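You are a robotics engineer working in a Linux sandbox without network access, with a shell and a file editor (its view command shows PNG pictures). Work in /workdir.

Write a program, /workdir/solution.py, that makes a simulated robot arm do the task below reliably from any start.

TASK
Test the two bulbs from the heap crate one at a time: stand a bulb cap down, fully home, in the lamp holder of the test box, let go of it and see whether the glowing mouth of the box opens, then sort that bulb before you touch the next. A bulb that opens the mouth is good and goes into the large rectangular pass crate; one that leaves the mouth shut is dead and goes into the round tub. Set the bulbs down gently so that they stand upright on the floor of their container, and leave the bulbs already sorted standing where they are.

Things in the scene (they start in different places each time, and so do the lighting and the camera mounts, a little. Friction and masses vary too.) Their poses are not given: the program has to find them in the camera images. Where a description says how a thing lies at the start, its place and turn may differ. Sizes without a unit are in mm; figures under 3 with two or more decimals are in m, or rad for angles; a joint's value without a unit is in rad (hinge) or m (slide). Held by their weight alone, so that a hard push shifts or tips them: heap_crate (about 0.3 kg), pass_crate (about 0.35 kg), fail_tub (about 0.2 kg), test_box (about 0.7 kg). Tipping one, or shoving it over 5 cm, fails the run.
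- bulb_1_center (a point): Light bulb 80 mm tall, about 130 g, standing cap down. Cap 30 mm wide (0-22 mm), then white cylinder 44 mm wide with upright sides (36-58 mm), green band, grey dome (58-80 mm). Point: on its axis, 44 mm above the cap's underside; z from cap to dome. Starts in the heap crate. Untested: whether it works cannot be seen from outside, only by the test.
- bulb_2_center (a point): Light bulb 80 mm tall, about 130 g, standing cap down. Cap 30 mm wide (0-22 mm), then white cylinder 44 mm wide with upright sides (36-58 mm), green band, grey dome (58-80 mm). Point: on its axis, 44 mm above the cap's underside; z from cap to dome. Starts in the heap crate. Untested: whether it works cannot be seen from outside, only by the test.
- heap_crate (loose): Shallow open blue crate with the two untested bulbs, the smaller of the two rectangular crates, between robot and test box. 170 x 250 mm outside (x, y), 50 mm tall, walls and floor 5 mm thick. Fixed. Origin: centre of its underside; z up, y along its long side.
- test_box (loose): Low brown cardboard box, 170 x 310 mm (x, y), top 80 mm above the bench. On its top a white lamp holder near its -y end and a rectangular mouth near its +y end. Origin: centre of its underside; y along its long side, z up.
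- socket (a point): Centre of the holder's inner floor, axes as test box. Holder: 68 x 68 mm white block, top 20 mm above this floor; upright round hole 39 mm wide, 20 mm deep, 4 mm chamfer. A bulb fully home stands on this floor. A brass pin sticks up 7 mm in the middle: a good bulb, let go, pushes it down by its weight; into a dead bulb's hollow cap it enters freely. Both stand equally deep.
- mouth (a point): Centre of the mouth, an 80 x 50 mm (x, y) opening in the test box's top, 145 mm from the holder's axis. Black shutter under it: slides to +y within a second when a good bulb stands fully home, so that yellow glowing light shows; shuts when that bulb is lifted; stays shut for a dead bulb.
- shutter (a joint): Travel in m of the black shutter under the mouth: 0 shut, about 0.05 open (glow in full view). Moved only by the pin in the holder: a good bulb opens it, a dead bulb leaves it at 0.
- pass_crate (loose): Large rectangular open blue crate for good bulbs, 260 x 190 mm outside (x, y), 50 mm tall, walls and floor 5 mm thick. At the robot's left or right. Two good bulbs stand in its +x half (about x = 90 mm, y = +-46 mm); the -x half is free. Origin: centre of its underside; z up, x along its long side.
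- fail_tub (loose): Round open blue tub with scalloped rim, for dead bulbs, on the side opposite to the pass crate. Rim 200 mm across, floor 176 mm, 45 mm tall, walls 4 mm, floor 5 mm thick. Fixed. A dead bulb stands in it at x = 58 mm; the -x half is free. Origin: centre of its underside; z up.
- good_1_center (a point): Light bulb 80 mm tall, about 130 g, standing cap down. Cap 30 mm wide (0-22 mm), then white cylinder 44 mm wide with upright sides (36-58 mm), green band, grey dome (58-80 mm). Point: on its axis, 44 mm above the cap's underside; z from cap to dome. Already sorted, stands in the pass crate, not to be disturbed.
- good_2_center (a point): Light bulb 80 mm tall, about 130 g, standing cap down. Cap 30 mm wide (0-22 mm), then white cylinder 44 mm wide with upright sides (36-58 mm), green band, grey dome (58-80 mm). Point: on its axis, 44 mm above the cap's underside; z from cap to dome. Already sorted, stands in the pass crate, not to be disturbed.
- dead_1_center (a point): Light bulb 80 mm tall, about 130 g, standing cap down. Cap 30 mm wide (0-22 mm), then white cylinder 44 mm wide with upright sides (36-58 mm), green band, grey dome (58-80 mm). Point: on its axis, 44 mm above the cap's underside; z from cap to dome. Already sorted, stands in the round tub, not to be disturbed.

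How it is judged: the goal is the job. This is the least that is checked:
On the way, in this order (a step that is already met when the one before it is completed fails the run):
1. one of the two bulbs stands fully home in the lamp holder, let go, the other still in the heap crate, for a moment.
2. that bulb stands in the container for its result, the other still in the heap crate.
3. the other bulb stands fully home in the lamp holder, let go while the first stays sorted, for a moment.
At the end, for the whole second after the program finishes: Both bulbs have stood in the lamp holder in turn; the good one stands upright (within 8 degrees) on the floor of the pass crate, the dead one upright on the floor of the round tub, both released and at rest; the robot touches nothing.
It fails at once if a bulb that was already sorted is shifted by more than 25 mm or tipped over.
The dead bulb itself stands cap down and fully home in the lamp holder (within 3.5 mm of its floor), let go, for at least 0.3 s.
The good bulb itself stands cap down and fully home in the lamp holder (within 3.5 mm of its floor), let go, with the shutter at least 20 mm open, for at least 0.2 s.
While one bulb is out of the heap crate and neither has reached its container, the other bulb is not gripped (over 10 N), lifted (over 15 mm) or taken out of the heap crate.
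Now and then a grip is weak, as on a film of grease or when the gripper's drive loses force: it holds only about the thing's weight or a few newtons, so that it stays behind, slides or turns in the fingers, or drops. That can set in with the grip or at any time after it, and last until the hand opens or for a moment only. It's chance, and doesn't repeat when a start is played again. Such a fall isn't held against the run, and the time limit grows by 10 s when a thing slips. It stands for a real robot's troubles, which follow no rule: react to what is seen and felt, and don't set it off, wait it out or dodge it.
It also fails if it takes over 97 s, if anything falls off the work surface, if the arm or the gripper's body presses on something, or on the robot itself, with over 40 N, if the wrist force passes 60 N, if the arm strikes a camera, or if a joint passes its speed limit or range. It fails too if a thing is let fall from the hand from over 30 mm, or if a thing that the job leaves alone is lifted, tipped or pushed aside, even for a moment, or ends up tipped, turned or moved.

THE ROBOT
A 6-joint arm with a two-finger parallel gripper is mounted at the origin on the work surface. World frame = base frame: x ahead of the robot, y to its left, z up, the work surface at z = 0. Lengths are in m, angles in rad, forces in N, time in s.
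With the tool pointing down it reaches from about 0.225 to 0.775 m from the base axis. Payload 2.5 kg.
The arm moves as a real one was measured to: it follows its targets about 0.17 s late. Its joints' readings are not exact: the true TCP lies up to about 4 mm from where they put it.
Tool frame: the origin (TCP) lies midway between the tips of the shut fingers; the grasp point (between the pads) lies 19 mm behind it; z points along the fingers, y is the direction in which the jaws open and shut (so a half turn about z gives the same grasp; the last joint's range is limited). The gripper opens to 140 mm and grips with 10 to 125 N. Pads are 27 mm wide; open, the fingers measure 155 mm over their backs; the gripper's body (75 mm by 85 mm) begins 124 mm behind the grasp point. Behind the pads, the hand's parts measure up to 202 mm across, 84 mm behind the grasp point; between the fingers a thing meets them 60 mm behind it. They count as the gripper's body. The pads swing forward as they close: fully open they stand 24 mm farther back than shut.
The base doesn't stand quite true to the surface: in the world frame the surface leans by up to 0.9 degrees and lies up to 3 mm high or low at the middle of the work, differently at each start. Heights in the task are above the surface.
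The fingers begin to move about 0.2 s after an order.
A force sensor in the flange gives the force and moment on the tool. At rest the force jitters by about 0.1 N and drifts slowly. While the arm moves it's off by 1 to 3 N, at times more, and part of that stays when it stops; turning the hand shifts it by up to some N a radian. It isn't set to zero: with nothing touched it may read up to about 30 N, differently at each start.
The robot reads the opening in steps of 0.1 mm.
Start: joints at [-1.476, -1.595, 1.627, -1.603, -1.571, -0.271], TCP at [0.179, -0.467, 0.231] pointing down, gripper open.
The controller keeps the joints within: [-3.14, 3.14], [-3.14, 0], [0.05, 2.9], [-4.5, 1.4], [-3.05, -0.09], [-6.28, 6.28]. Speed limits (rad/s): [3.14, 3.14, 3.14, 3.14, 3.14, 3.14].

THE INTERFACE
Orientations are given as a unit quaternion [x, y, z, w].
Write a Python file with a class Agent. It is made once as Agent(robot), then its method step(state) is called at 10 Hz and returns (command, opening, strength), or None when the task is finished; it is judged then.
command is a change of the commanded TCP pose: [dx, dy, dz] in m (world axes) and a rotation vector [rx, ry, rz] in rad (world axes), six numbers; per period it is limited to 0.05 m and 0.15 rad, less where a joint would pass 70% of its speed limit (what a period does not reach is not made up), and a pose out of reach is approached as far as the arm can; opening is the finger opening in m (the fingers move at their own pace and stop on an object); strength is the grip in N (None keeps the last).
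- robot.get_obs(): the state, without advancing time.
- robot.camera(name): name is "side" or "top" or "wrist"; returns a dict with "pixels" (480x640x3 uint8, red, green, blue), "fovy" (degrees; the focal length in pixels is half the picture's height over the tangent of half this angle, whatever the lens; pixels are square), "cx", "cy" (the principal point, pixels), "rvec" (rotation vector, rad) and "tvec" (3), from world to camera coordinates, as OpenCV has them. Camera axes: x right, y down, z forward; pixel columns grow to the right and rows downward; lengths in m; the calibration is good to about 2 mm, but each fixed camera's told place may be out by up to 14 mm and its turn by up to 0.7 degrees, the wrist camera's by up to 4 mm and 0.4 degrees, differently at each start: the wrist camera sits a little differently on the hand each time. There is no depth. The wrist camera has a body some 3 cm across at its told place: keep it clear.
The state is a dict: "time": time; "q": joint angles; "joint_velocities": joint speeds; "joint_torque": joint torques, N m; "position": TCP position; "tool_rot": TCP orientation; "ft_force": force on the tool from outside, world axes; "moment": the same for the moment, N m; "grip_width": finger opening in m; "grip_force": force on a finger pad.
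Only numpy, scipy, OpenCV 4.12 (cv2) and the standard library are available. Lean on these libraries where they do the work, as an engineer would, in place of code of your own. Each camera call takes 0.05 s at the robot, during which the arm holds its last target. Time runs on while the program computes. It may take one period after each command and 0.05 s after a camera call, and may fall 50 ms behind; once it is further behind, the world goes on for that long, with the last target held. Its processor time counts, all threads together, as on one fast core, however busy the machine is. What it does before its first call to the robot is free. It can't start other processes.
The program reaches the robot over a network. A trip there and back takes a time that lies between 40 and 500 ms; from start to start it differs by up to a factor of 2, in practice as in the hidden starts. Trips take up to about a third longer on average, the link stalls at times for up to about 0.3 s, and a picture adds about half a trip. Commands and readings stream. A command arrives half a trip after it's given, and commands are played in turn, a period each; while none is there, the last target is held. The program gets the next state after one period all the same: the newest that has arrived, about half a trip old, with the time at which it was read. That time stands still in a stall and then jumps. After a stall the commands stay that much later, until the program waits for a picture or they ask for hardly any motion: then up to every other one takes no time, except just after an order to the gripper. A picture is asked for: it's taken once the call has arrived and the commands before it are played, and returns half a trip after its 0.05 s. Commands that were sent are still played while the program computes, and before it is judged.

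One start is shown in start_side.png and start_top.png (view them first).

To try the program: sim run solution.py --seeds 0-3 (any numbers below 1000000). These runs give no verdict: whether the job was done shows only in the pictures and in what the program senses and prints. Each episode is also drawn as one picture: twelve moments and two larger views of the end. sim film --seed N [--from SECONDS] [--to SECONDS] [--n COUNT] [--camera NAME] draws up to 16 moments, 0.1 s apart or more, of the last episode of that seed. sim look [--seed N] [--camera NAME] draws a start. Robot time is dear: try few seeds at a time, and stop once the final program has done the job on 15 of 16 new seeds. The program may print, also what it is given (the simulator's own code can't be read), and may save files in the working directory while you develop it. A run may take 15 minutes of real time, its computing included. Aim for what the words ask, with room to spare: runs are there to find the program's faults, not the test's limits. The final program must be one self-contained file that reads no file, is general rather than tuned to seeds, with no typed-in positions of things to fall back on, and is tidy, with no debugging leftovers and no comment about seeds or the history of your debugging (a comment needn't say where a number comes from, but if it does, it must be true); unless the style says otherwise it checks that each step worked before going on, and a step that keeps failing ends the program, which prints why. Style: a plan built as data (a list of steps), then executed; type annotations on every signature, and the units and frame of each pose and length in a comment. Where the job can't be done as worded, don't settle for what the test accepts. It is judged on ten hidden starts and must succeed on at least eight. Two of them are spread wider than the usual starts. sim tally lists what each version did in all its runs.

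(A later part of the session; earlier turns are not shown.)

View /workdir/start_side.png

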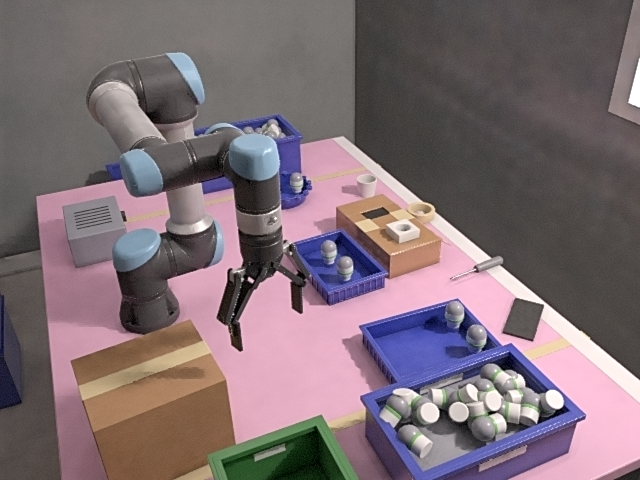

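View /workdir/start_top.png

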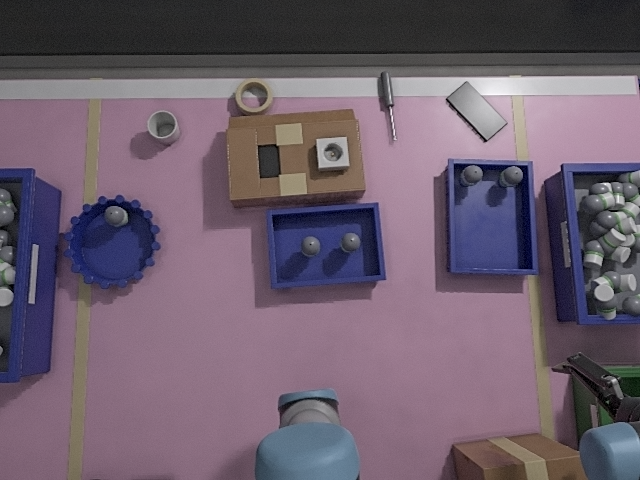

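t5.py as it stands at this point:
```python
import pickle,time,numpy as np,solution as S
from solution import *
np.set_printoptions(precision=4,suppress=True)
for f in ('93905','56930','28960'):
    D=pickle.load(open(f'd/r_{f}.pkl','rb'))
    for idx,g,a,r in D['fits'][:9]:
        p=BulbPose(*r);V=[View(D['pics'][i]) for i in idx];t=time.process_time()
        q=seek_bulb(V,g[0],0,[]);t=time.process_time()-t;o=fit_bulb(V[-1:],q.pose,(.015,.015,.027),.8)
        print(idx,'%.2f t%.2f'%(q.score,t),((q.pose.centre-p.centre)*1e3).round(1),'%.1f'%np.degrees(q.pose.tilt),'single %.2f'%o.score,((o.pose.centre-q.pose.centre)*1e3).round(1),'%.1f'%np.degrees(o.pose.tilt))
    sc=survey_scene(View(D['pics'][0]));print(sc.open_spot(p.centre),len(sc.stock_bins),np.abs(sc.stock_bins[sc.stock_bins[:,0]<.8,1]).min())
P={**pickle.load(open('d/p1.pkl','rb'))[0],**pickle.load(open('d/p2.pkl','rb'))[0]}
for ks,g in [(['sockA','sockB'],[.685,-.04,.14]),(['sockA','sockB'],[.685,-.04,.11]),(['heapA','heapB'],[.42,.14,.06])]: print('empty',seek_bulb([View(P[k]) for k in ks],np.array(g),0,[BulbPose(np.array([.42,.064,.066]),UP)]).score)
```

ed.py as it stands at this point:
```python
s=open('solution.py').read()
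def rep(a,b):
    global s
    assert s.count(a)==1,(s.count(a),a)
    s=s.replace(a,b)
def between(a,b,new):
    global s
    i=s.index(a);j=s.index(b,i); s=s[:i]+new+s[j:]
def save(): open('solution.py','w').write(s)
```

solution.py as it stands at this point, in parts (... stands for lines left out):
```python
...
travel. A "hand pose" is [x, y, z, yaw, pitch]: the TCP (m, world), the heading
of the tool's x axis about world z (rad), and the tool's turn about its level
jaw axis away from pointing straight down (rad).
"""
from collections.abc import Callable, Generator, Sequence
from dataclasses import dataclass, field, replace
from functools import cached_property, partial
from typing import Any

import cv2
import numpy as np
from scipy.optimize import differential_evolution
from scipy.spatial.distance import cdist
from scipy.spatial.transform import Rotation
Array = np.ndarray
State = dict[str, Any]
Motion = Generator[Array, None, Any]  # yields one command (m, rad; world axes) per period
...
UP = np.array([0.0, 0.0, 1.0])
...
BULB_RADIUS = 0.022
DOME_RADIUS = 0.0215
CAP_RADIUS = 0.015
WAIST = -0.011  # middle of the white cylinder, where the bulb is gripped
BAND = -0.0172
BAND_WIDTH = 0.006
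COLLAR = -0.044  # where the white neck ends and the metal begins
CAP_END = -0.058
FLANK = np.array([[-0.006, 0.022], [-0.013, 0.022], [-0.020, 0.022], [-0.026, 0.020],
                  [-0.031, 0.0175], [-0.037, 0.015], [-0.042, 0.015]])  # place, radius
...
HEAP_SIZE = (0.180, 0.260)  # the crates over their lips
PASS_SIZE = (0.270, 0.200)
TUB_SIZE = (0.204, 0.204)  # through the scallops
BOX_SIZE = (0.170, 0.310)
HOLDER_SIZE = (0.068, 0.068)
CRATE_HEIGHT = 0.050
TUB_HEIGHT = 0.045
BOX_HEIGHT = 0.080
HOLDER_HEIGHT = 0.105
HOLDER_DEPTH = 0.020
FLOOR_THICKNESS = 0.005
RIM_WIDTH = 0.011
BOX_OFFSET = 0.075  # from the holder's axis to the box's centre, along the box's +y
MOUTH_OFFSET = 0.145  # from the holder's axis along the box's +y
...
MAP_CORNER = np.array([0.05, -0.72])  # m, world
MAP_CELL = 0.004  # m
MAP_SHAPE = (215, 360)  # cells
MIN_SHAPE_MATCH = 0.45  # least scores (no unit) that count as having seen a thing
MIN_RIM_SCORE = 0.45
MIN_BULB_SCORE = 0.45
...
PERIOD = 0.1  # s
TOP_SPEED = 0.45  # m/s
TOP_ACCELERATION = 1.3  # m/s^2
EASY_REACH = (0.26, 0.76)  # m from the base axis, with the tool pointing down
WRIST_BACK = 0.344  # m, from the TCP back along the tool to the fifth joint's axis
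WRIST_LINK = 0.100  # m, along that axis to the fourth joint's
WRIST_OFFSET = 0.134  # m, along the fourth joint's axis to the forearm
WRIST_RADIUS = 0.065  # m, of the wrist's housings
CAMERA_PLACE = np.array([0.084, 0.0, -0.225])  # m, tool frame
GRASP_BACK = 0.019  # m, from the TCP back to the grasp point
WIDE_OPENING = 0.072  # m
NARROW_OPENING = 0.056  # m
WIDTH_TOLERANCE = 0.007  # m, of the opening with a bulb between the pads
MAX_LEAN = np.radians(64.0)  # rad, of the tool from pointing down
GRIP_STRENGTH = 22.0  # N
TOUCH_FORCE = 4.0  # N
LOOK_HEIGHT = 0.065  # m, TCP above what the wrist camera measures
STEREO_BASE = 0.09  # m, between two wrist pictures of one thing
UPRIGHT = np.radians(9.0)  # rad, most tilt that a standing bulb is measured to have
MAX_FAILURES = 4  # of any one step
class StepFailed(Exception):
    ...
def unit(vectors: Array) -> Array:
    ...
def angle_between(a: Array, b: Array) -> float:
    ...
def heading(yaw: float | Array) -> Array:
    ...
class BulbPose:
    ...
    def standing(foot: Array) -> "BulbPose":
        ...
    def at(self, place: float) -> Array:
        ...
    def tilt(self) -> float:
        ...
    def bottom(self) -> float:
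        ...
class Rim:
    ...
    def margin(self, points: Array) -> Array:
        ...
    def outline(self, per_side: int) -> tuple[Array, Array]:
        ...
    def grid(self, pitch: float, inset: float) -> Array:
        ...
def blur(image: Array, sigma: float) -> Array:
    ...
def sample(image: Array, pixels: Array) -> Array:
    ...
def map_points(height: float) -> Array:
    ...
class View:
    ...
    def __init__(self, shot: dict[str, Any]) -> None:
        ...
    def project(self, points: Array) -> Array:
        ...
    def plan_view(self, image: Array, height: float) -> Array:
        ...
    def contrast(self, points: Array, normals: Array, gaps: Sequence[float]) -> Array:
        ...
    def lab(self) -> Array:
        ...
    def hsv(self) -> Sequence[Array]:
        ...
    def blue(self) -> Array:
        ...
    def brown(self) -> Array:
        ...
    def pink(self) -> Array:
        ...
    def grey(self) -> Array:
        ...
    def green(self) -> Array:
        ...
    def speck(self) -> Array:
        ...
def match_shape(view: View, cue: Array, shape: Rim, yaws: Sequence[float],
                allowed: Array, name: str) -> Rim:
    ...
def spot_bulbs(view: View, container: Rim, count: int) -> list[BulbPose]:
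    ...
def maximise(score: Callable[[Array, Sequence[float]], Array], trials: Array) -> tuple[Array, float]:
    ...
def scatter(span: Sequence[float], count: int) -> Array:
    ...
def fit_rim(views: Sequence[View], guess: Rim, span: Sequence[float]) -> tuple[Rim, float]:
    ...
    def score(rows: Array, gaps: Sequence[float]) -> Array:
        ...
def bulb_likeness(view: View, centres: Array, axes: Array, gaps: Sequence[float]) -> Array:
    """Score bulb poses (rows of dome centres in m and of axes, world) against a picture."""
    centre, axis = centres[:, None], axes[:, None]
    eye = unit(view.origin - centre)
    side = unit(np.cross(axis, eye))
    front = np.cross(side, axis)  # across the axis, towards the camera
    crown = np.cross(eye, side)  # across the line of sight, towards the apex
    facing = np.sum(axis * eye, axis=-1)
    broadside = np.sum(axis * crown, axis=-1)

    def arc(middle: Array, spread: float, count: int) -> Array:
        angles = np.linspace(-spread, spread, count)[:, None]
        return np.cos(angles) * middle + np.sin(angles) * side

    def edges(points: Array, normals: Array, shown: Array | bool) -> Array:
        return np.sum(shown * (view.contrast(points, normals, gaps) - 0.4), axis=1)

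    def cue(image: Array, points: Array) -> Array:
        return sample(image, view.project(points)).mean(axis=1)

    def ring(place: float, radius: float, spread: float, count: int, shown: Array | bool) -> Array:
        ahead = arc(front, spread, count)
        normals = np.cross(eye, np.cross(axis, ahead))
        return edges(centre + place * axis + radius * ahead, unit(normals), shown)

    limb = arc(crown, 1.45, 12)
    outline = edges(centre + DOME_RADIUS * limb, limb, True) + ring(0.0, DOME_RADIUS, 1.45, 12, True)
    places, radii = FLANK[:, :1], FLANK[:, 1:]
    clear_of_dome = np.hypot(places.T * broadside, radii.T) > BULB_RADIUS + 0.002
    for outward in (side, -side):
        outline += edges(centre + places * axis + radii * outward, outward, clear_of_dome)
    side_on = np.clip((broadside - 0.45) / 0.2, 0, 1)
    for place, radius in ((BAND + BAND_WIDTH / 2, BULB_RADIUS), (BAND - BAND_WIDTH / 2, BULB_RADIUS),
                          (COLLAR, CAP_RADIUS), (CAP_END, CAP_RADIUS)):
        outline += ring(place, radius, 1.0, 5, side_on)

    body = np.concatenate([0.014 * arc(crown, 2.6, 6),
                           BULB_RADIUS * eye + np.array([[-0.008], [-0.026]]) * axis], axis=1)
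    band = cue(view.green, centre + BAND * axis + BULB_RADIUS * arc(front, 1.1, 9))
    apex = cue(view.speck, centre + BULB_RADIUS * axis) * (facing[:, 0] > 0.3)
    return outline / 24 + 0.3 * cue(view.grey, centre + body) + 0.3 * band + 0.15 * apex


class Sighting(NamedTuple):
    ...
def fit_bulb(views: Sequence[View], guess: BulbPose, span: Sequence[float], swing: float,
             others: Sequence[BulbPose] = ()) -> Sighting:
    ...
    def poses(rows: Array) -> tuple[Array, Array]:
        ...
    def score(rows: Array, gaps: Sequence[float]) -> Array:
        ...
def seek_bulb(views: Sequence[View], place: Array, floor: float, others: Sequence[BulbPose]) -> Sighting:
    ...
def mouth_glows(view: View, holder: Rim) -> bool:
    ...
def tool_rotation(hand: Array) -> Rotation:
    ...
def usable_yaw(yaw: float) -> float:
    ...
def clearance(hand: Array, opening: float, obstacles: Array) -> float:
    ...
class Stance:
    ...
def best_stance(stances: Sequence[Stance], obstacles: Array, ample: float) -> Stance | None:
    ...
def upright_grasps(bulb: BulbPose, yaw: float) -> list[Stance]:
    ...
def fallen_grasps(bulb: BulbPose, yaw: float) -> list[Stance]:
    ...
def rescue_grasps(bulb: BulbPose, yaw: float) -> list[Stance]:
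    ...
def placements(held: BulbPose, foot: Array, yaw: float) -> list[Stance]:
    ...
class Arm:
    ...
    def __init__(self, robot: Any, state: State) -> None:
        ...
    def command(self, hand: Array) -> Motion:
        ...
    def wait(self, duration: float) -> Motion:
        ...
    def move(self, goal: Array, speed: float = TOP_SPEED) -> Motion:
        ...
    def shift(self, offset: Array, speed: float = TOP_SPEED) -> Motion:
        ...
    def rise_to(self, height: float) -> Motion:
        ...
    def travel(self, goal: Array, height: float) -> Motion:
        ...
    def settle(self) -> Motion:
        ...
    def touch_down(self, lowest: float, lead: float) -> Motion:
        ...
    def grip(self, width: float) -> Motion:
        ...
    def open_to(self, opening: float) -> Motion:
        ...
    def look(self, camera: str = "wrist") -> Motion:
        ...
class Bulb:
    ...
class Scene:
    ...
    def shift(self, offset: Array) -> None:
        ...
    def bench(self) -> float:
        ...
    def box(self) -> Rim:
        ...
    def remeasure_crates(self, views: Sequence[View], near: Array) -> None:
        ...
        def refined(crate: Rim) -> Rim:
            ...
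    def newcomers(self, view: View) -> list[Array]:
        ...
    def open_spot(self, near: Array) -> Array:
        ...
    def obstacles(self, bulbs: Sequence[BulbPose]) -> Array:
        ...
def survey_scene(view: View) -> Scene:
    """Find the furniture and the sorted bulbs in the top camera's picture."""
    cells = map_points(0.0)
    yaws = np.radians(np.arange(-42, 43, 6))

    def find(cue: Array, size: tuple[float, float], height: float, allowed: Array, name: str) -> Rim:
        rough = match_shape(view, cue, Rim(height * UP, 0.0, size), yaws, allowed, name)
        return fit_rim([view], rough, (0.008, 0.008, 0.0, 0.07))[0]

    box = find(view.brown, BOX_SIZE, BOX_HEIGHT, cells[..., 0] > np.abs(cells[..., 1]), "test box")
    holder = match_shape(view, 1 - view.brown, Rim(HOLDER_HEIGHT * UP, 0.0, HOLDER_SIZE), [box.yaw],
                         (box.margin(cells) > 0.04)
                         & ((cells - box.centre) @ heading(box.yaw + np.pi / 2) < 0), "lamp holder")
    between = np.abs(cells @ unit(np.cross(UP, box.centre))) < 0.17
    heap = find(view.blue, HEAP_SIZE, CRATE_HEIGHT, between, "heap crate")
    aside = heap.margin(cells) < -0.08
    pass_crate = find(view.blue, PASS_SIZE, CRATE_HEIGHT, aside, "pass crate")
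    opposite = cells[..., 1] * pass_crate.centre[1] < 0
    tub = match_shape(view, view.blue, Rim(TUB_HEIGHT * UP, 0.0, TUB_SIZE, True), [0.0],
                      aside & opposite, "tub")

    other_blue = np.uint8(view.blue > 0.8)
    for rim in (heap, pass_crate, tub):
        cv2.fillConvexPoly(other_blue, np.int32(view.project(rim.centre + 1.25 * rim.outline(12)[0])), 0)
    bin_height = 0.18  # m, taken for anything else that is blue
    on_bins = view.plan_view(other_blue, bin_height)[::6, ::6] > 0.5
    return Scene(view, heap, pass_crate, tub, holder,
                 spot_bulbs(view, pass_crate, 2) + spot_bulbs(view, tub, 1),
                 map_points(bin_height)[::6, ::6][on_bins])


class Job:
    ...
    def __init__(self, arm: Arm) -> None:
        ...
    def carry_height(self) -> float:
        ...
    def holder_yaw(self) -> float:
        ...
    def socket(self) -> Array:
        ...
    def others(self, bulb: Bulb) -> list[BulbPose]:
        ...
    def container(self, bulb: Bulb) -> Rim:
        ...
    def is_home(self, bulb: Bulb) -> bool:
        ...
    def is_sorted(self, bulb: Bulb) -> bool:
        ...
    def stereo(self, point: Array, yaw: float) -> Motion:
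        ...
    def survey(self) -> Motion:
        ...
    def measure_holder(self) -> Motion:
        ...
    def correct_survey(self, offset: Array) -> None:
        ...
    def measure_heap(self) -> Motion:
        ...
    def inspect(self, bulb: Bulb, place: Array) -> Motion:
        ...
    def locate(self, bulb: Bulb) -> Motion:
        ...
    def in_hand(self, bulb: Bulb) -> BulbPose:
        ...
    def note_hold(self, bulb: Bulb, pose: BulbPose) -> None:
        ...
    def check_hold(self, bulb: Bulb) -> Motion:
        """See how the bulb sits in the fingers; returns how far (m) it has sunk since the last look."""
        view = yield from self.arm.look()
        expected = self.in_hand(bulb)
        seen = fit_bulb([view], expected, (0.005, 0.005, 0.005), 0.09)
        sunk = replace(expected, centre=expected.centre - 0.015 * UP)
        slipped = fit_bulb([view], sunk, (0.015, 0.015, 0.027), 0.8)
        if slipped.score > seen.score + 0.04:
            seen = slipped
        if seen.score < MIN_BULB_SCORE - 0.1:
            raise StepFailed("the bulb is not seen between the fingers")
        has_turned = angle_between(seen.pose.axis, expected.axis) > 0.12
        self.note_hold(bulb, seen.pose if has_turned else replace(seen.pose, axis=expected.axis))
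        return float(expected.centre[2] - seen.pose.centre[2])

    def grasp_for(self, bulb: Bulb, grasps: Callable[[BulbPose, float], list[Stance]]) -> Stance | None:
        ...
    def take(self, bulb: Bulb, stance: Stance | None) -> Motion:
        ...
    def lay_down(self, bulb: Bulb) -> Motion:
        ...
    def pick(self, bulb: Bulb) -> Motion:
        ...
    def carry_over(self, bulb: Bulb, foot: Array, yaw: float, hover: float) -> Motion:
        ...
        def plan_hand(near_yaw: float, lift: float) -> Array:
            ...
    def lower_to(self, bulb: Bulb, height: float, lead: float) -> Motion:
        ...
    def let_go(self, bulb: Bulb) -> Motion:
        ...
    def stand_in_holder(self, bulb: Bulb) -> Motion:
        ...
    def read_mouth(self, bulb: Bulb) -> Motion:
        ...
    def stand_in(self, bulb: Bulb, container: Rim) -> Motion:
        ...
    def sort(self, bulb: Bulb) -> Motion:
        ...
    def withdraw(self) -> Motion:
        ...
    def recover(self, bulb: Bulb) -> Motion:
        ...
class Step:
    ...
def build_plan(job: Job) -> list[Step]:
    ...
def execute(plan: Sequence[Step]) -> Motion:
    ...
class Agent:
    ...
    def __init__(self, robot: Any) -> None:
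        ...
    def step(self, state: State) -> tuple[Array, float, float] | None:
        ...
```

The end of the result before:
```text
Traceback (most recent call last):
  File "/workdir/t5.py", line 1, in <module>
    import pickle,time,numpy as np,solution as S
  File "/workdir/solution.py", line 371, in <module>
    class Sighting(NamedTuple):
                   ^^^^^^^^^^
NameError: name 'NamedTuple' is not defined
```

```bash
cd /workdir; sed -i 's/^from typing import Any/from typing import Any, NamedTuple/' solution.py; python3 t5.py
```

```text
[3, 4] 0.74 t1.28 [ 0.  -0.  -0.1] 2.1 single 0.73 [ 0.3 -0.   0. ] 2.1
[5] 0.72 t0.68 [ 0.   0.3 -0.6] 2.6 single 0.73 [-0.   0.  -0.1] 2.5
[6] 0.64 t0.78 [ 0.   0.2 -0.3] 3.3 single 0.64 [ 0.  -0.1  0.1] 3.1
[7] 0.67 t0.76 [-0.   0.  -0.2] 1.1 single 0.67 [ 0.1  0.2 -0.7] 1.4
[9] 0.65 t0.71 [ 0.   0.1 -0.2] 2.2 single 0.65 [-0.  -0.   0.1] 2.0
[11, 12] 1.22 t1.07 [-0.2 -0.4  1.1] 89.7 single 1.18 [ 0.5  0.8 -2.6] 88.4
[13, 14] 1.25 t0.97 [-0.1 -0.2  0.8] 90.3 single 1.29 [ 0.1  0.4 -0.5] 90.8
[15, 16] 1.33 t1.06 [0.2 0.1 0.2] 89.1 single 1.38 [-0.4  0.1  2.4] 86.8
[17, 18] 1.27 t1.03 [-0.   0.   0.4] 90.0 single 1.29 [ 0.3  0.4 -0.5] 89.5
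[0.322 0.408 0.   ] 120 0.0
[3, 4] 0.78 t1.13 [-0.4  0.4  0.2] 1.9 single 0.80 [-0.  -0.3  0.8] 1.4
[5] 0.85 t0.64 [-0.1  0.2 -0.1] 2.2 single 0.85 [ 0.1  0.  -0. ] 2.4
[7, 8] 1.34 t1.05 [ 0.3 -0.5  0.3] 88.1 single 1.36 [ 0.4 -0.1 -0. ] 86.9
[9, 10] 1.31 t1.00 [ 0.2 -0.   0.9] 85.3 single 1.34 [ 0.5 -0.2 -0.2] 84.7
[11, 12] 1.31 t1.03 [ 0.2 -0.1  0.9] 86.0 single 1.34 [ 0.6 -0.1  0.5] 84.9
[13, 14] 1.33 t0.97 [0.1 0.2 0.2] 86.0 single 1.33 [-0.5  0.2  1.3] 85.4
[15, 16] 1.34 t0.97 [0.3 0.1 0.5] 85.5 single 1.37 [ 0.6 -0.4  0.4] 85.1
[17, 18] 1.30 t0.98 [ 0.6 -0.3  0.7] 85.8 single 1.34 [ 0.7 -0.3  1.1] 84.6
[19, 20] 1.30 t1.02 [0.3 0.4 1.9] 85.4 single 1.34 [ 0.9 -0.5  0.6] 84.7
[0.314 0.228 0.   ] 145 0.0
[3, 4] 0.72 t1.11 [-0.   0.1 -0.5] 2.4 single 0.70 [ 0.  -0.6  2.2] 2.1
[5] 0.75 t0.68 [-0.   0.2 -0.3] 2.5 single 0.75 [-0.   0.  -0.1] 2.8
[6] 0.61 t0.68 [-0.  -0.   0.5] 2.9 single 0.61 [-0.   0.1 -0.5] 3.0
[7] 0.69 t0.61 [0.1 0.  0.2] 0.5 single 0.69 [-0.  -0.1  0.4] 0.4
[9] 0.71 t0.66 [ 0.   0.3 -0.3] 3.2 single 0.71 [ 0. -0.  0.] 3.2
[10] 0.78 t0.63 [-0.9  0.6 -1.1] 2.7 single 0.76 [ 1.3 -9.7 16.7] 20.8
[11] 0.74 t0.65 [-0.  -0.2  1.1] 1.8 single 0.74 [0.  0.  0.1] 1.9
[12, 13] 0.76 t1.07 [-0.5  0.1 -0.3] 2.0 single 0.77 [ 0.5 -0.2  1.8] 1.8
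[14] 0.79 t0.73 [-0.1  0.1  0. ] 1.4 single 0.79 [ 0.  -0.  -0.1] 1.5
[0.506 0.14  0.   ] 158 0.0
empty 0.3178601562976837
empty 0.4075876772403717
empty 0.1818801611661911
```

```bash
cd /workdir; python3 - <<'E'
from ed import *
rep("other_blue = np.uint8(view.blue > 0.8)","other_blue = np.uint8((view.blue > 0.8) & (view.hsv[0] > 222))  # not the arm's sky-blue caps")
rep("0.15 * apex","0.22 * apex")
rep('''        slipped = fit_bulb([view], sunk, (0.015, 0.015, 0.027), 0.8)
        if slipped.score > seen.score + 0.04:
            seen = slipped
''','''        for across, swing in ((0.006, 0.09), (0.015, 0.8)):  # m and rad: slid, or slid and turned
            slipped = fit_bulb([view], sunk, (across, across, 0.027), swing)
            if slipped.score > seen.score + 0.03 + 0.1 * swing:
                seen = slipped
''')
save()
E
cat solution.py dbg.py inj.py > devi.py; sim run devi.py --seeds 4-8 > o.txt; grep -v -e 'sw0.09' -e 'rim' o.txt
```

```text
seed 4: ran (83.45 s, 4.21 s of it while the program computed)
  peaks (forces smoothed over 0.04 s; joint_speed as a share of its limit): {'wrist_N': 17.8, 'joint_speed': 0.49}
  printed:
    id 22834
    inject {'n': 0, 'grips': 0, 'was': False, 'left': 0, 'k': np.int64(1), 'at': np.int64(19)}
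      7.7   fit [3, 4] sw0.25 q0.74 [0.424  0.1489 0.0635] d[-2.2 -1.8 -2.7] tilt 1.9
     10.5   fit [5] sw0.80 q0.87 [0.4251 0.1485 0.0804] d[ 1.1 -0.4 16.9] tilt 2.9
     12.0 INJECT [ 0.4985  0.1206  0.1782 -0.5499 -0.    ]
     12.7 !! ('the bulb slipped out of the fingers',) [0.5647 0.0958 0.1787]
    Could not stand the first bulb in the holder: the bulb slipped out of the fingers. Trying again.
     19.6   fit [7, 8] sw0.25 q0.72 [0.4024 0.1167 0.0271] d[-11.6   0.7 -13.4] tilt 3.6
     19.6   fit [7, 8] sw0.25 q1.22 [0.4035 0.1168 0.0291] d[ 0.   0.1 -0.2] tilt 89.9
     28.4   touch 4.9s above lowest 0.0 None [0.4212 0.118  0.0203 0.072  0.6545]
     29.9   fit [9] sw0.80 q1.16 [0.4054 0.1164 0.0517] d[ 1.9 -0.4 15.6] tilt 89.7
     33.8   fit [10] sw0.80 q0.84 [0.6583 0.0588 0.209 ] d[ 0.1  0.1 14.8] tilt 1.7
     36.9   touch 2.1s above lowest 0.0 None [ 0.6568  0.0681  0.1345 -1.3829 -0.9152]
     37.7   touch 0.8s above lowest 9.3 [-0.8 -0.6  5.8] [ 0.6568  0.0681  0.1327 -1.3829 -0.9152]
     40.2   fit [11] sw0.40 q0.64 [0.6578 0.0588 0.1448] d[-0.4  0.1 -3.7] tilt 0.7
    The mouth stays shut: a dead bulb.
     43.5   fit [13] sw0.80 q0.65 [0.6576 0.0576 0.1609] d[-0.2 -1.2 16.1] tilt 1.6
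     46.8   fit [14] sw0.80 q0.69 [ 0.4108 -0.433   0.1205] d[-0.1  0.1 16.6] tilt 2.0
     51.7   touch 3.1s above lowest 15.8 [0.2 1.4 8.1] [ 0.412  -0.4325  0.0352 -2.1683 -0.    ]
     53.3   fit [15] sw0.40 q0.80 [ 0.4117 -0.4318  0.0655] d[ 0.7  1.3 -2.2] tilt 1.7
     57.1   fit [16, 17] sw0.25 q0.80 [0.4202 0.0324 0.0649] d[ 0.2 -0.5  1.3] tilt 2.7
     59.9   fit [18] sw0.80 q0.84 [0.4198 0.0321 0.0786] d[-0.4 -0.3 13.7] tilt 1.0
     62.5   fit [19] sw0.80 q0.59 [0.658  0.0587 0.208 ] d[-0.2  0.  13.7] tilt 2.0
     65.7   touch 2.4s above lowest 0.0 None [ 0.6586  0.0593  0.1222 -1.3829 -0.    ]
     67.1   touch 1.4s above lowest 6.6 [-0.6 -0.5  6. ] [ 0.6586  0.0593  0.1178 -1.3829 -0.    ]
     68.6   fit [20] sw0.40 q0.68 [0.6593 0.0597 0.1431] d[ 1.1  1.  -2.8] tilt 1.0
    The mouth glows: a good bulb.
     72.1   fit [22] sw0.80 q0.66 [0.659  0.0586 0.1605] d[-0.2 -1.1 17.5] tilt 1.6
     75.1   fit [23] sw0.80 q0.81 [0.5005 0.4267 0.1192] d[ 0.   0.1 15.2] tilt 1.2
     79.5   touch 3.5s above lowest 11.4 [-0.5 -0.3  6.7] [ 0.5006  0.4277  0.0306 -1.3829 -0.    ]
     81.0   fit [24] sw0.40 q0.82 [0.5008 0.4275 0.0623] d[ 0.4  0.9 -1.1] tilt 1.3
    Both bulbs are tested and stand in their containers.
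seed 5: stopped at 49.58 s: the force at the wrist passed 60 N (49.58 s, 3.0 s of it while the program computed)
  peaks (forces smoothed over 0.04 s; joint_speed as a share of its limit): {'wrist_N': 60.23, 'joint_speed': 0.6}
  printed:
    id 93905
    inject {'n': 0, 'grips': 0, 'was': False, 'left': 0, 'k': np.int64(2), 'at': np.int64(20)}
      6.7   fit [3, 4] sw0.25 q0.80 [ 0.4704 -0.097   0.0597] d[-2.7 -6.6 -5.4] tilt 2.4
      9.7   fit [5] sw0.80 q0.79 [ 0.4692 -0.0981  0.0759] d[-1.1 -1.  16.2] tilt 2.6
     12.2   fit [6] sw0.80 q0.69 [ 0.6809 -0.0506  0.208 ] d[-0.2 -0.1 14.9] tilt 3.8
     15.1   touch 2.1s above lowest 0.0 None [ 0.6825 -0.0493  0.1179 -1.6161 -0.    ]
     16.3   touch 1.2s above lowest 7.3 [-1.1  0.1  6.1] [ 0.6825 -0.0493  0.1142 -1.6161 -0.    ]
     17.8   fit [7] sw0.40 q0.74 [ 0.6815 -0.0492  0.1417] d[ 0.4  1.3 -3.7] tilt 1.2
    The mouth stays shut: a dead bulb.
     21.0   fit [9] sw0.80 q0.71 [ 0.6801 -0.0502  0.1573] d[-1.4 -1.  15.6] tilt 1.9
     22.6 INJECT [ 0.5752  0.1934  0.1771 -2.3579 -0.    ]
     23.3 !! ('the bulb slipped out of the fingers',) [0.5362 0.2844 0.1771]
    Could not sort the first bulb: the bulb slipped out of the fingers. Trying again.
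     31.5   fit [11, 12] sw0.25 q0.50 [0.6364 0.3174 0.0259] d[ 10.4  21.4 -10.8] tilt 3.2
     31.5   fit [11, 12] sw0.25 q1.02 [0.6358 0.3167 0.0258] d[-0.1  0.  -0.2] tilt 89.5
     36.2   touch 1.6s above lowest 0.0 None [ 0.6223  0.3048  0.0096 -0.8509  0.    ]
     37.6   fit [13] sw0.80 q1.07 [0.6368 0.3149 0.0469] d[ 0.9 -1.8 14.2] tilt 88.5
     42.3   touch 1.9s above lowest 16.0 [-1.6 -0.2  7.3] [ 0.462   0.192   0.0076 -1.1769  0.    ]
     45.7   fit [14, 15] sw0.25 q0.51 [0.4772 0.197  0.0244] d[-1.7  0.1  1.6] tilt 1.9
seed 6: stopped at 56.74 s: the force at the wrist passed 60 N (56.74 s, 3.44 s of it while the program computed)
  peaks (forces smoothed over 0.04 s; joint_speed as a share of its limit): {'wrist_N': 64.84, 'joint_speed': 0.52}
  printed:
    id 70465
    inject {'n': 0, 'grips': 0, 'was': False, 'left': 0, 'k': np.int64(2), 'at': np.int64(17)}
      7.0   fit [3, 4] sw0.25 q0.78 [0.4674 0.1523 0.0699] d[ 1.4  3.4 -1.3] tilt 2.5
      9.7   fit [5] sw0.80 q0.79 [0.4658 0.1514 0.0857] d[-1.6 -0.9 15.8] tilt 1.5
     12.4   fit [6] sw0.80 q0.63 [ 0.69   -0.0707  0.2127] d[ 0.1  0.4 13.5] tilt 2.4
     15.5   touch 2.2s above lowest 0.0 None [ 0.6915 -0.0706  0.1257 -1.7522 -0.    ]
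     16.9   touch 1.4s above lowest 6.3 [-1.4  0.1  7.8] [ 0.6915 -0.0706  0.1209 -1.7522 -0.    ]
     18.5   fit [7] sw0.40 q0.68 [ 0.6903 -0.0706  0.1496] d[ 0.3  0.5 -0.8] tilt 2.4
    The mouth glows: a good bulb.
     21.7   fit [9] sw0.80 q0.66 [ 0.6888 -0.0707  0.164 ] d[-1.5 -0.1 14.4] tilt 1.7
     23.0 INJECT [ 0.5865  0.1346  0.1832 -1.7522 -0.    ]
     23.7 !! ('the bulb slipped out of the fingers',) [0.5232 0.2633 0.1833]
    Could not sort the first bulb: the bulb slipped out of the fingers. Trying again.
     31.2   fit [11, 12] sw0.25 q0.48 [0.6849 0.2156 0.0344] d[-17.1  -8.4 -12.5] tilt 20.1
     31.2   fit [11, 12] sw0.25 q0.95 [0.7206 0.2294 0.0266] d[-0.   0.1 -0. ] tilt 89.8
     35.6   touch 1.4s above lowest 0.0 None [ 0.7035  0.2237  0.0106 -1.2476  0.    ]
     37.1   fit [13] sw0.80 q0.94 [0.72   0.2286 0.0474] d[-0.6 -0.8 13.7] tilt 90.0
     43.2   touch 2.9s above lowest 8.7 [-0.8  0.8  6.4] [ 0.518  -0.152   0.011  -1.8562  0.    ]
     46.6   fit [14, 15] sw0.25 q0.53 [ 0.5342 -0.157   0.0272] d[-0.3  0.2  1.6] tilt 2.0
     50.9   fit [16] sw0.80 q0.53 [ 0.5179 -0.1503 -0.0018] d[-16.3   6.7 -29. ] tilt 37.1
     51.5   touch 0.6s above lowest -27.8 None [ 0.5338 -0.157   0.0142 -3.2319  0.    ]
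     51.5 !! ('the bulb slid in the fingers',) [ 0.5337 -0.1569  0.0141]
    Could not pick up the first bulb to sort it: the bulb slid in the fingers. Trying again.
     55.5   fit [17, 18] sw0.25 q0.53 [ 0.534  -0.1573  0.0257] d[-0.2 -0.3 -1.5] tilt 3.2
seed 7: ran (83.61 s, 8.57 s of it while the program computed)
  peaks (forces smoothed over 0.04 s; joint_speed as a share of its limit): {'wrist_N': 12.73, 'joint_speed': 0.35}
  printed:
    id 56930
    inject {'n': 0, 'grips': 0, 'was': False, 'left': 0, 'k': np.int64(1), 'at': np.int64(13)}
      6.8   fit [3, 4] sw0.25 q0.85 [0.4469 0.04   0.0659] d[-0.9  3.5 -4.5] tilt 2.0
      9.4   fit [5] sw0.80 q0.91 [0.4477 0.0393 0.0802] d[ 0.7 -0.8 14.3] tilt 2.6
     10.4 INJECT [ 0.4469  0.04    0.1823 -1.4505  0.    ]
     11.1 !! ('the bulb slipped out of the fingers',) [ 0.5293 -0.0078  0.1843]
    Could not stand the first bulb in the holder: the bulb slipped out of the fingers. Trying again.
     16.2   fit [7, 8] sw0.25 q0.19 [ 0.2196 -0.6199  0.0361] d[ 9.6 20.1 -6.7] tilt 9.0
     16.2   fit [7, 8] sw0.25 q0.42 [ 0.2193 -0.5942  0.0386] d[  1.1   3.8 -11.3] tilt 145.1
     20.4   fit [9, 10] sw0.25 q0.22 [ 0.2161 -0.6068  0.0481] d[ -1.9 -10.8   5.2] tilt 16.3
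     20.4   fit [9, 10] sw0.25 q0.22 [ 0.2162 -0.6069  0.0498] d[ 0. -0.  1.] tilt 16.5
     26.0   fit [11, 12] sw0.25 q0.75 [0.4566 0.0411 0.0578] d[-13.4  -2.9  14.9] tilt 4.1
     26.0   fit [11, 12] sw0.25 q0.85 [0.4568 0.04   0.0664] d[ 0.   0.1 -0.2] tilt 2.1
     30.2   fit [13] sw0.80 q0.91 [0.4576 0.0394 0.0804] d[ 0.8 -0.6 13.9] tilt 2.0
     32.7   fit [14] sw0.80 q0.60 [ 0.6955 -0.1077  0.2126] d[-0.3 -0.2 14.3] tilt 3.8
     35.4   touch 1.9s above lowest 0.0 None [ 0.6952 -0.1065  0.1258 -1.4505 -0.    ]
     36.4   touch 1.0s above lowest 7.0 [-0.6  0.6  4.6] [ 0.6952 -0.1065  0.1219 -1.4505 -0.    ]
     37.8   fit [15] sw0.40 q0.74 [ 0.6952 -0.1063  0.1485] d[-0.5  1.1 -1.9] tilt 1.2
    The mouth stays shut: a dead bulb.
     40.7   fit [17] sw0.80 q0.70 [ 0.6961 -0.107   0.1497] d[ 0.8 -0.8  1.2] tilt 0.9
     41.2   touch 0.4s above lowest -0.7 None [ 0.6952 -0.1063  0.1335 -1.4505  0.    ]
     41.2 !! ('the bulb slid in the fingers',) [ 0.6952 -0.1063  0.1334]
    Could not pick up the first bulb to sort it: the bulb slid in the fingers. Trying again.
     44.5   fit [18, 19] sw0.25 q0.71 [ 0.6953 -0.1065  0.1489] d[ 0.1 -0.2  0.4] tilt 1.1
     47.2   fit [20] sw0.80 q0.68 [ 0.6962 -0.1075  0.1648] d[ 0.8 -1.1 16. ] tilt 2.1
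     50.4   fit [21] sw0.80 q0.72 [ 0.4894 -0.384   0.1235] d[-0.5 -0.  17.2] tilt 1.8
     54.4   touch 3.2s above lowest 10.3 [-1.   0.6  5.2] [ 0.4913 -0.3828  0.0311 -2.7595 -0.    ]
     55.7   fit [22] sw0.40 q0.79 [ 0.4907 -0.3843  0.0655] d[ 0.8 -0.3  1. ] tilt 2.8
     59.8   fit [23, 24] sw0.25 q0.83 [ 0.4166 -0.0408  0.0648] d[-2.3 -0.8 -1. ] tilt 2.2
     62.7   fit [25] sw0.80 q0.96 [ 0.4175 -0.0406  0.0809] d[ 0.9  0.2 16. ] tilt 2.1
     65.7   fit [26] sw0.80 q0.62 [ 0.6958 -0.1067  0.2105] d[ 0.   0.8 12.2] tilt 2.4
     68.5   touch 1.9s above lowest 0.0 None [ 0.6952 -0.1073  0.1254 -1.4505 -0.    ]
     69.7   touch 1.2s above lowest 5.9 [-0.4 -0.8  6.6] [ 0.6952 -0.1073  0.1203 -1.4505 -0.    ]
     71.0   fit [27] sw0.40 q0.71 [ 0.697  -0.1074  0.1474] d[ 1.2  0.  -1.9] tilt 2.4
    The mouth glows: a good bulb.
     73.8   fit [29] sw0.80 q0.68 [ 0.6978 -0.1087  0.1636] d[ 0.8 -1.3 16.3] tilt 1.0
     76.7   fit [30] sw0.80 q0.85 [0.5235 0.2881 0.1236] d[-0.1 -0.3 17.3] tilt 3.3
     79.9   touch 2.4s above lowest 16.3 [-1.3  1.   5.7] [ 0.5229  0.2898  0.0377 -1.4505 -0.    ]
     81.3   fit [31] sw0.40 q0.83 [0.5238 0.2892 0.0705] d[ 0.2  0.7 -0. ] tilt 1.7
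    Both bulbs are tested and stand in their containers.
seed 8: ran (91.49 s, 4.91 s of it while the program computed)
  peaks (forces smoothed over 0.04 s; joint_speed as a share of its limit): {'wrist_N': 22.14, 'joint_speed': 0.48}
  printed:
    id 1501
    inject {'n': 0, 'grips': 0, 'was': False, 'left': 0, 'k': np.int64(4), 'at': np.int64(13)}
      6.9   fit [3, 4] sw0.25 q0.83 [ 0.4637 -0.0168  0.0658] d[ 2.1  1.5 -2.6] tilt 1.8
      9.5   fit [5] sw0.80 q0.91 [ 0.464  -0.0179  0.08  ] d[ 0.3 -1.  14.3] tilt 2.2
     12.2   fit [6] sw0.80 q0.80 [0.6853 0.0061 0.2101] d[-0.2  0.4 13.7] tilt 2.2
     15.0   touch 2.0s above lowest 0.0 None [ 0.6848  0.0062  0.1235 -1.6746 -0.    ]
     16.3   touch 1.3s above lowest 6.0 [-1.6  0.1  8.6] [ 0.6848  0.0062  0.1186 -1.6746 -0.    ]
     17.8   fit [7] sw0.40 q0.75 [0.6856 0.0061 0.1461] d[ 0.1  0.5 -1.3] tilt 0.7
    The mouth stays shut: a dead bulb.
     20.8   fit [9] sw0.80 q0.81 [0.6865 0.0057 0.1613] d[ 0.9 -0.5 15.1] tilt 1.9
     23.9   fit [10] sw0.80 q0.80 [ 0.5116 -0.3478  0.119 ] d[-0.  -0.  16.2] tilt 2.5
     27.7   touch 3.0s above lowest 14.7 [-0.6  1.2  6.2] [ 0.5108 -0.3482  0.0344 -0.8892 -0.    ]
     29.2   fit [11] sw0.40 q0.83 [ 0.5121 -0.3481  0.0679] d[ 0.5 -0.2  2.4] tilt 0.8
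     32.5   fit [12, 13] sw0.25 q0.80 [0.4699 0.0919 0.0654] d[-1.8  0.7 -0.4] tilt 3.9
     35.2   fit [14] sw0.80 q0.93 [0.4708 0.0913 0.0806] d[ 0.9 -0.6 15.2] tilt 1.5
     37.6   fit [15] sw0.80 q0.80 [0.6854 0.0064 0.2095] d[-0.1  0.7 13.1] tilt 2.5
     40.5   touch 2.0s above lowest 0.0 None [ 0.6848  0.0058  0.1243 -1.6746  0.    ]
     43.0   touch 2.5s above lowest 0.0 None [ 0.6848  0.0058  0.1133 -1.6746  0.    ]
     44.4   fit [16] sw0.40 q0.75 [0.6859 0.0071 0.1442] d[0.4 1.4 2.8] tilt 1.3
    The mouth glows: a good bulb.
     47.4   fit [18] sw0.80 q0.82 [0.6866 0.0062 0.1616] d[ 0.7 -1.  17.4] tilt 2.1
     48.3 INJECT [ 0.6477  0.0626  0.1804 -1.6746  0.    ]
     49.0 !! ('the bulb slipped out of the fingers',) [0.5594 0.1938 0.1807]
    Could not sort the second bulb: the bulb slipped out of the fingers. Trying again.
     56.6   fit [20, 21] sw0.25 q0.55 [0.7198 0.1553 0.1078] d[  5.8   7.3 -15. ] tilt 2.8
     56.6   fit [20, 21] sw0.25 q1.12 [0.7198 0.1557 0.0982] d[-0.  -0.   0.2] tilt 88.1
     56.6 !! ('there is no room for the fingers around the bulb',) [0.714  0.1482 0.1878]
    Could not pick up the second bulb to sort it: there is no room for the fingers around the bulb. Trying again.
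     60.2   fit [22, 23] sw0.25 q0.54 [0.72   0.1557 0.1029] d[ 0.1 -0.   4.7] tilt 3.4
     65.8   touch 4.7s above lowest 4.4 [-1.7 -0.7  7.7] [ 0.72    0.1557  0.0773 -1.8491  0.    ]
     67.5   fit [24] sw0.80 q0.62 [0.7244 0.1667 0.0881] d[  4.5  11.  -14.8] tilt 22.2
     68.2   touch 0.6s above lowest -17.3 None [ 0.72    0.1557  0.0973 -1.8491  0.    ]
     68.2 !! ('the bulb slid in the fingers',) [0.7199 0.1557 0.0971]
    Could not pick up the second bulb to sort it: the bulb slid in the fingers. Trying again.
     71.0   fit [25, 26] sw0.25 q0.53 [0.7244 0.156  0.1012] d[ 4.4  0.3 -1.6] tilt 4.1
     76.4   touch 4.1s above lowest 5.8 [-3.5 -0.4  8.4] [ 0.7244  0.156   0.0771 -1.6746  0.    ]
     78.1   fit [27] sw0.80 q0.65 [0.7173 0.1406 0.077 ] d[ -7.  -15.4 -24.2] tilt 17.1
     78.7   touch 0.6s above lowest -27.1 None [ 0.7244  0.156   0.0971 -1.6746  0.    ]
     78.7 !! ('the bulb slid in the fingers',) [0.7243 0.156  0.0969]
    Could not pick up the second bulb to sort it: the bulb slid in the fingers. Trying again.
     81.5   fit [28, 29] sw0.25 q0.53 [0.727  0.1587 0.102 ] d[2.7 2.7 0.8] tilt 3.9
     87.8   touch 4.2s above lowest 3.1 [-2.6 -1.5  9.6] [ 0.727   0.1587  0.0752 -2.8963  0.    ]
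     90.1 !! ('no firm grip: 22.1 N at an opening of 0.053 m',) [0.7271 0.1586 0.0804]
    Giving up: could not pick up the second bulb to sort it in 4 tries: no firm grip: 22.1 N at an opening of 0.053 m.
seed 4 drawn, picture: /workdir/pics/film_17_4.png
seed 5 drawn, picture: /workdir/pics/film_17_5.png
seed 6 drawn, picture: /workdir/pics/film_17_6.png
seed 7 drawn, picture: /workdir/pics/film_17_7.png
seed 8 drawn, picture: /workdir/pics/film_17_8.png
5 run
```

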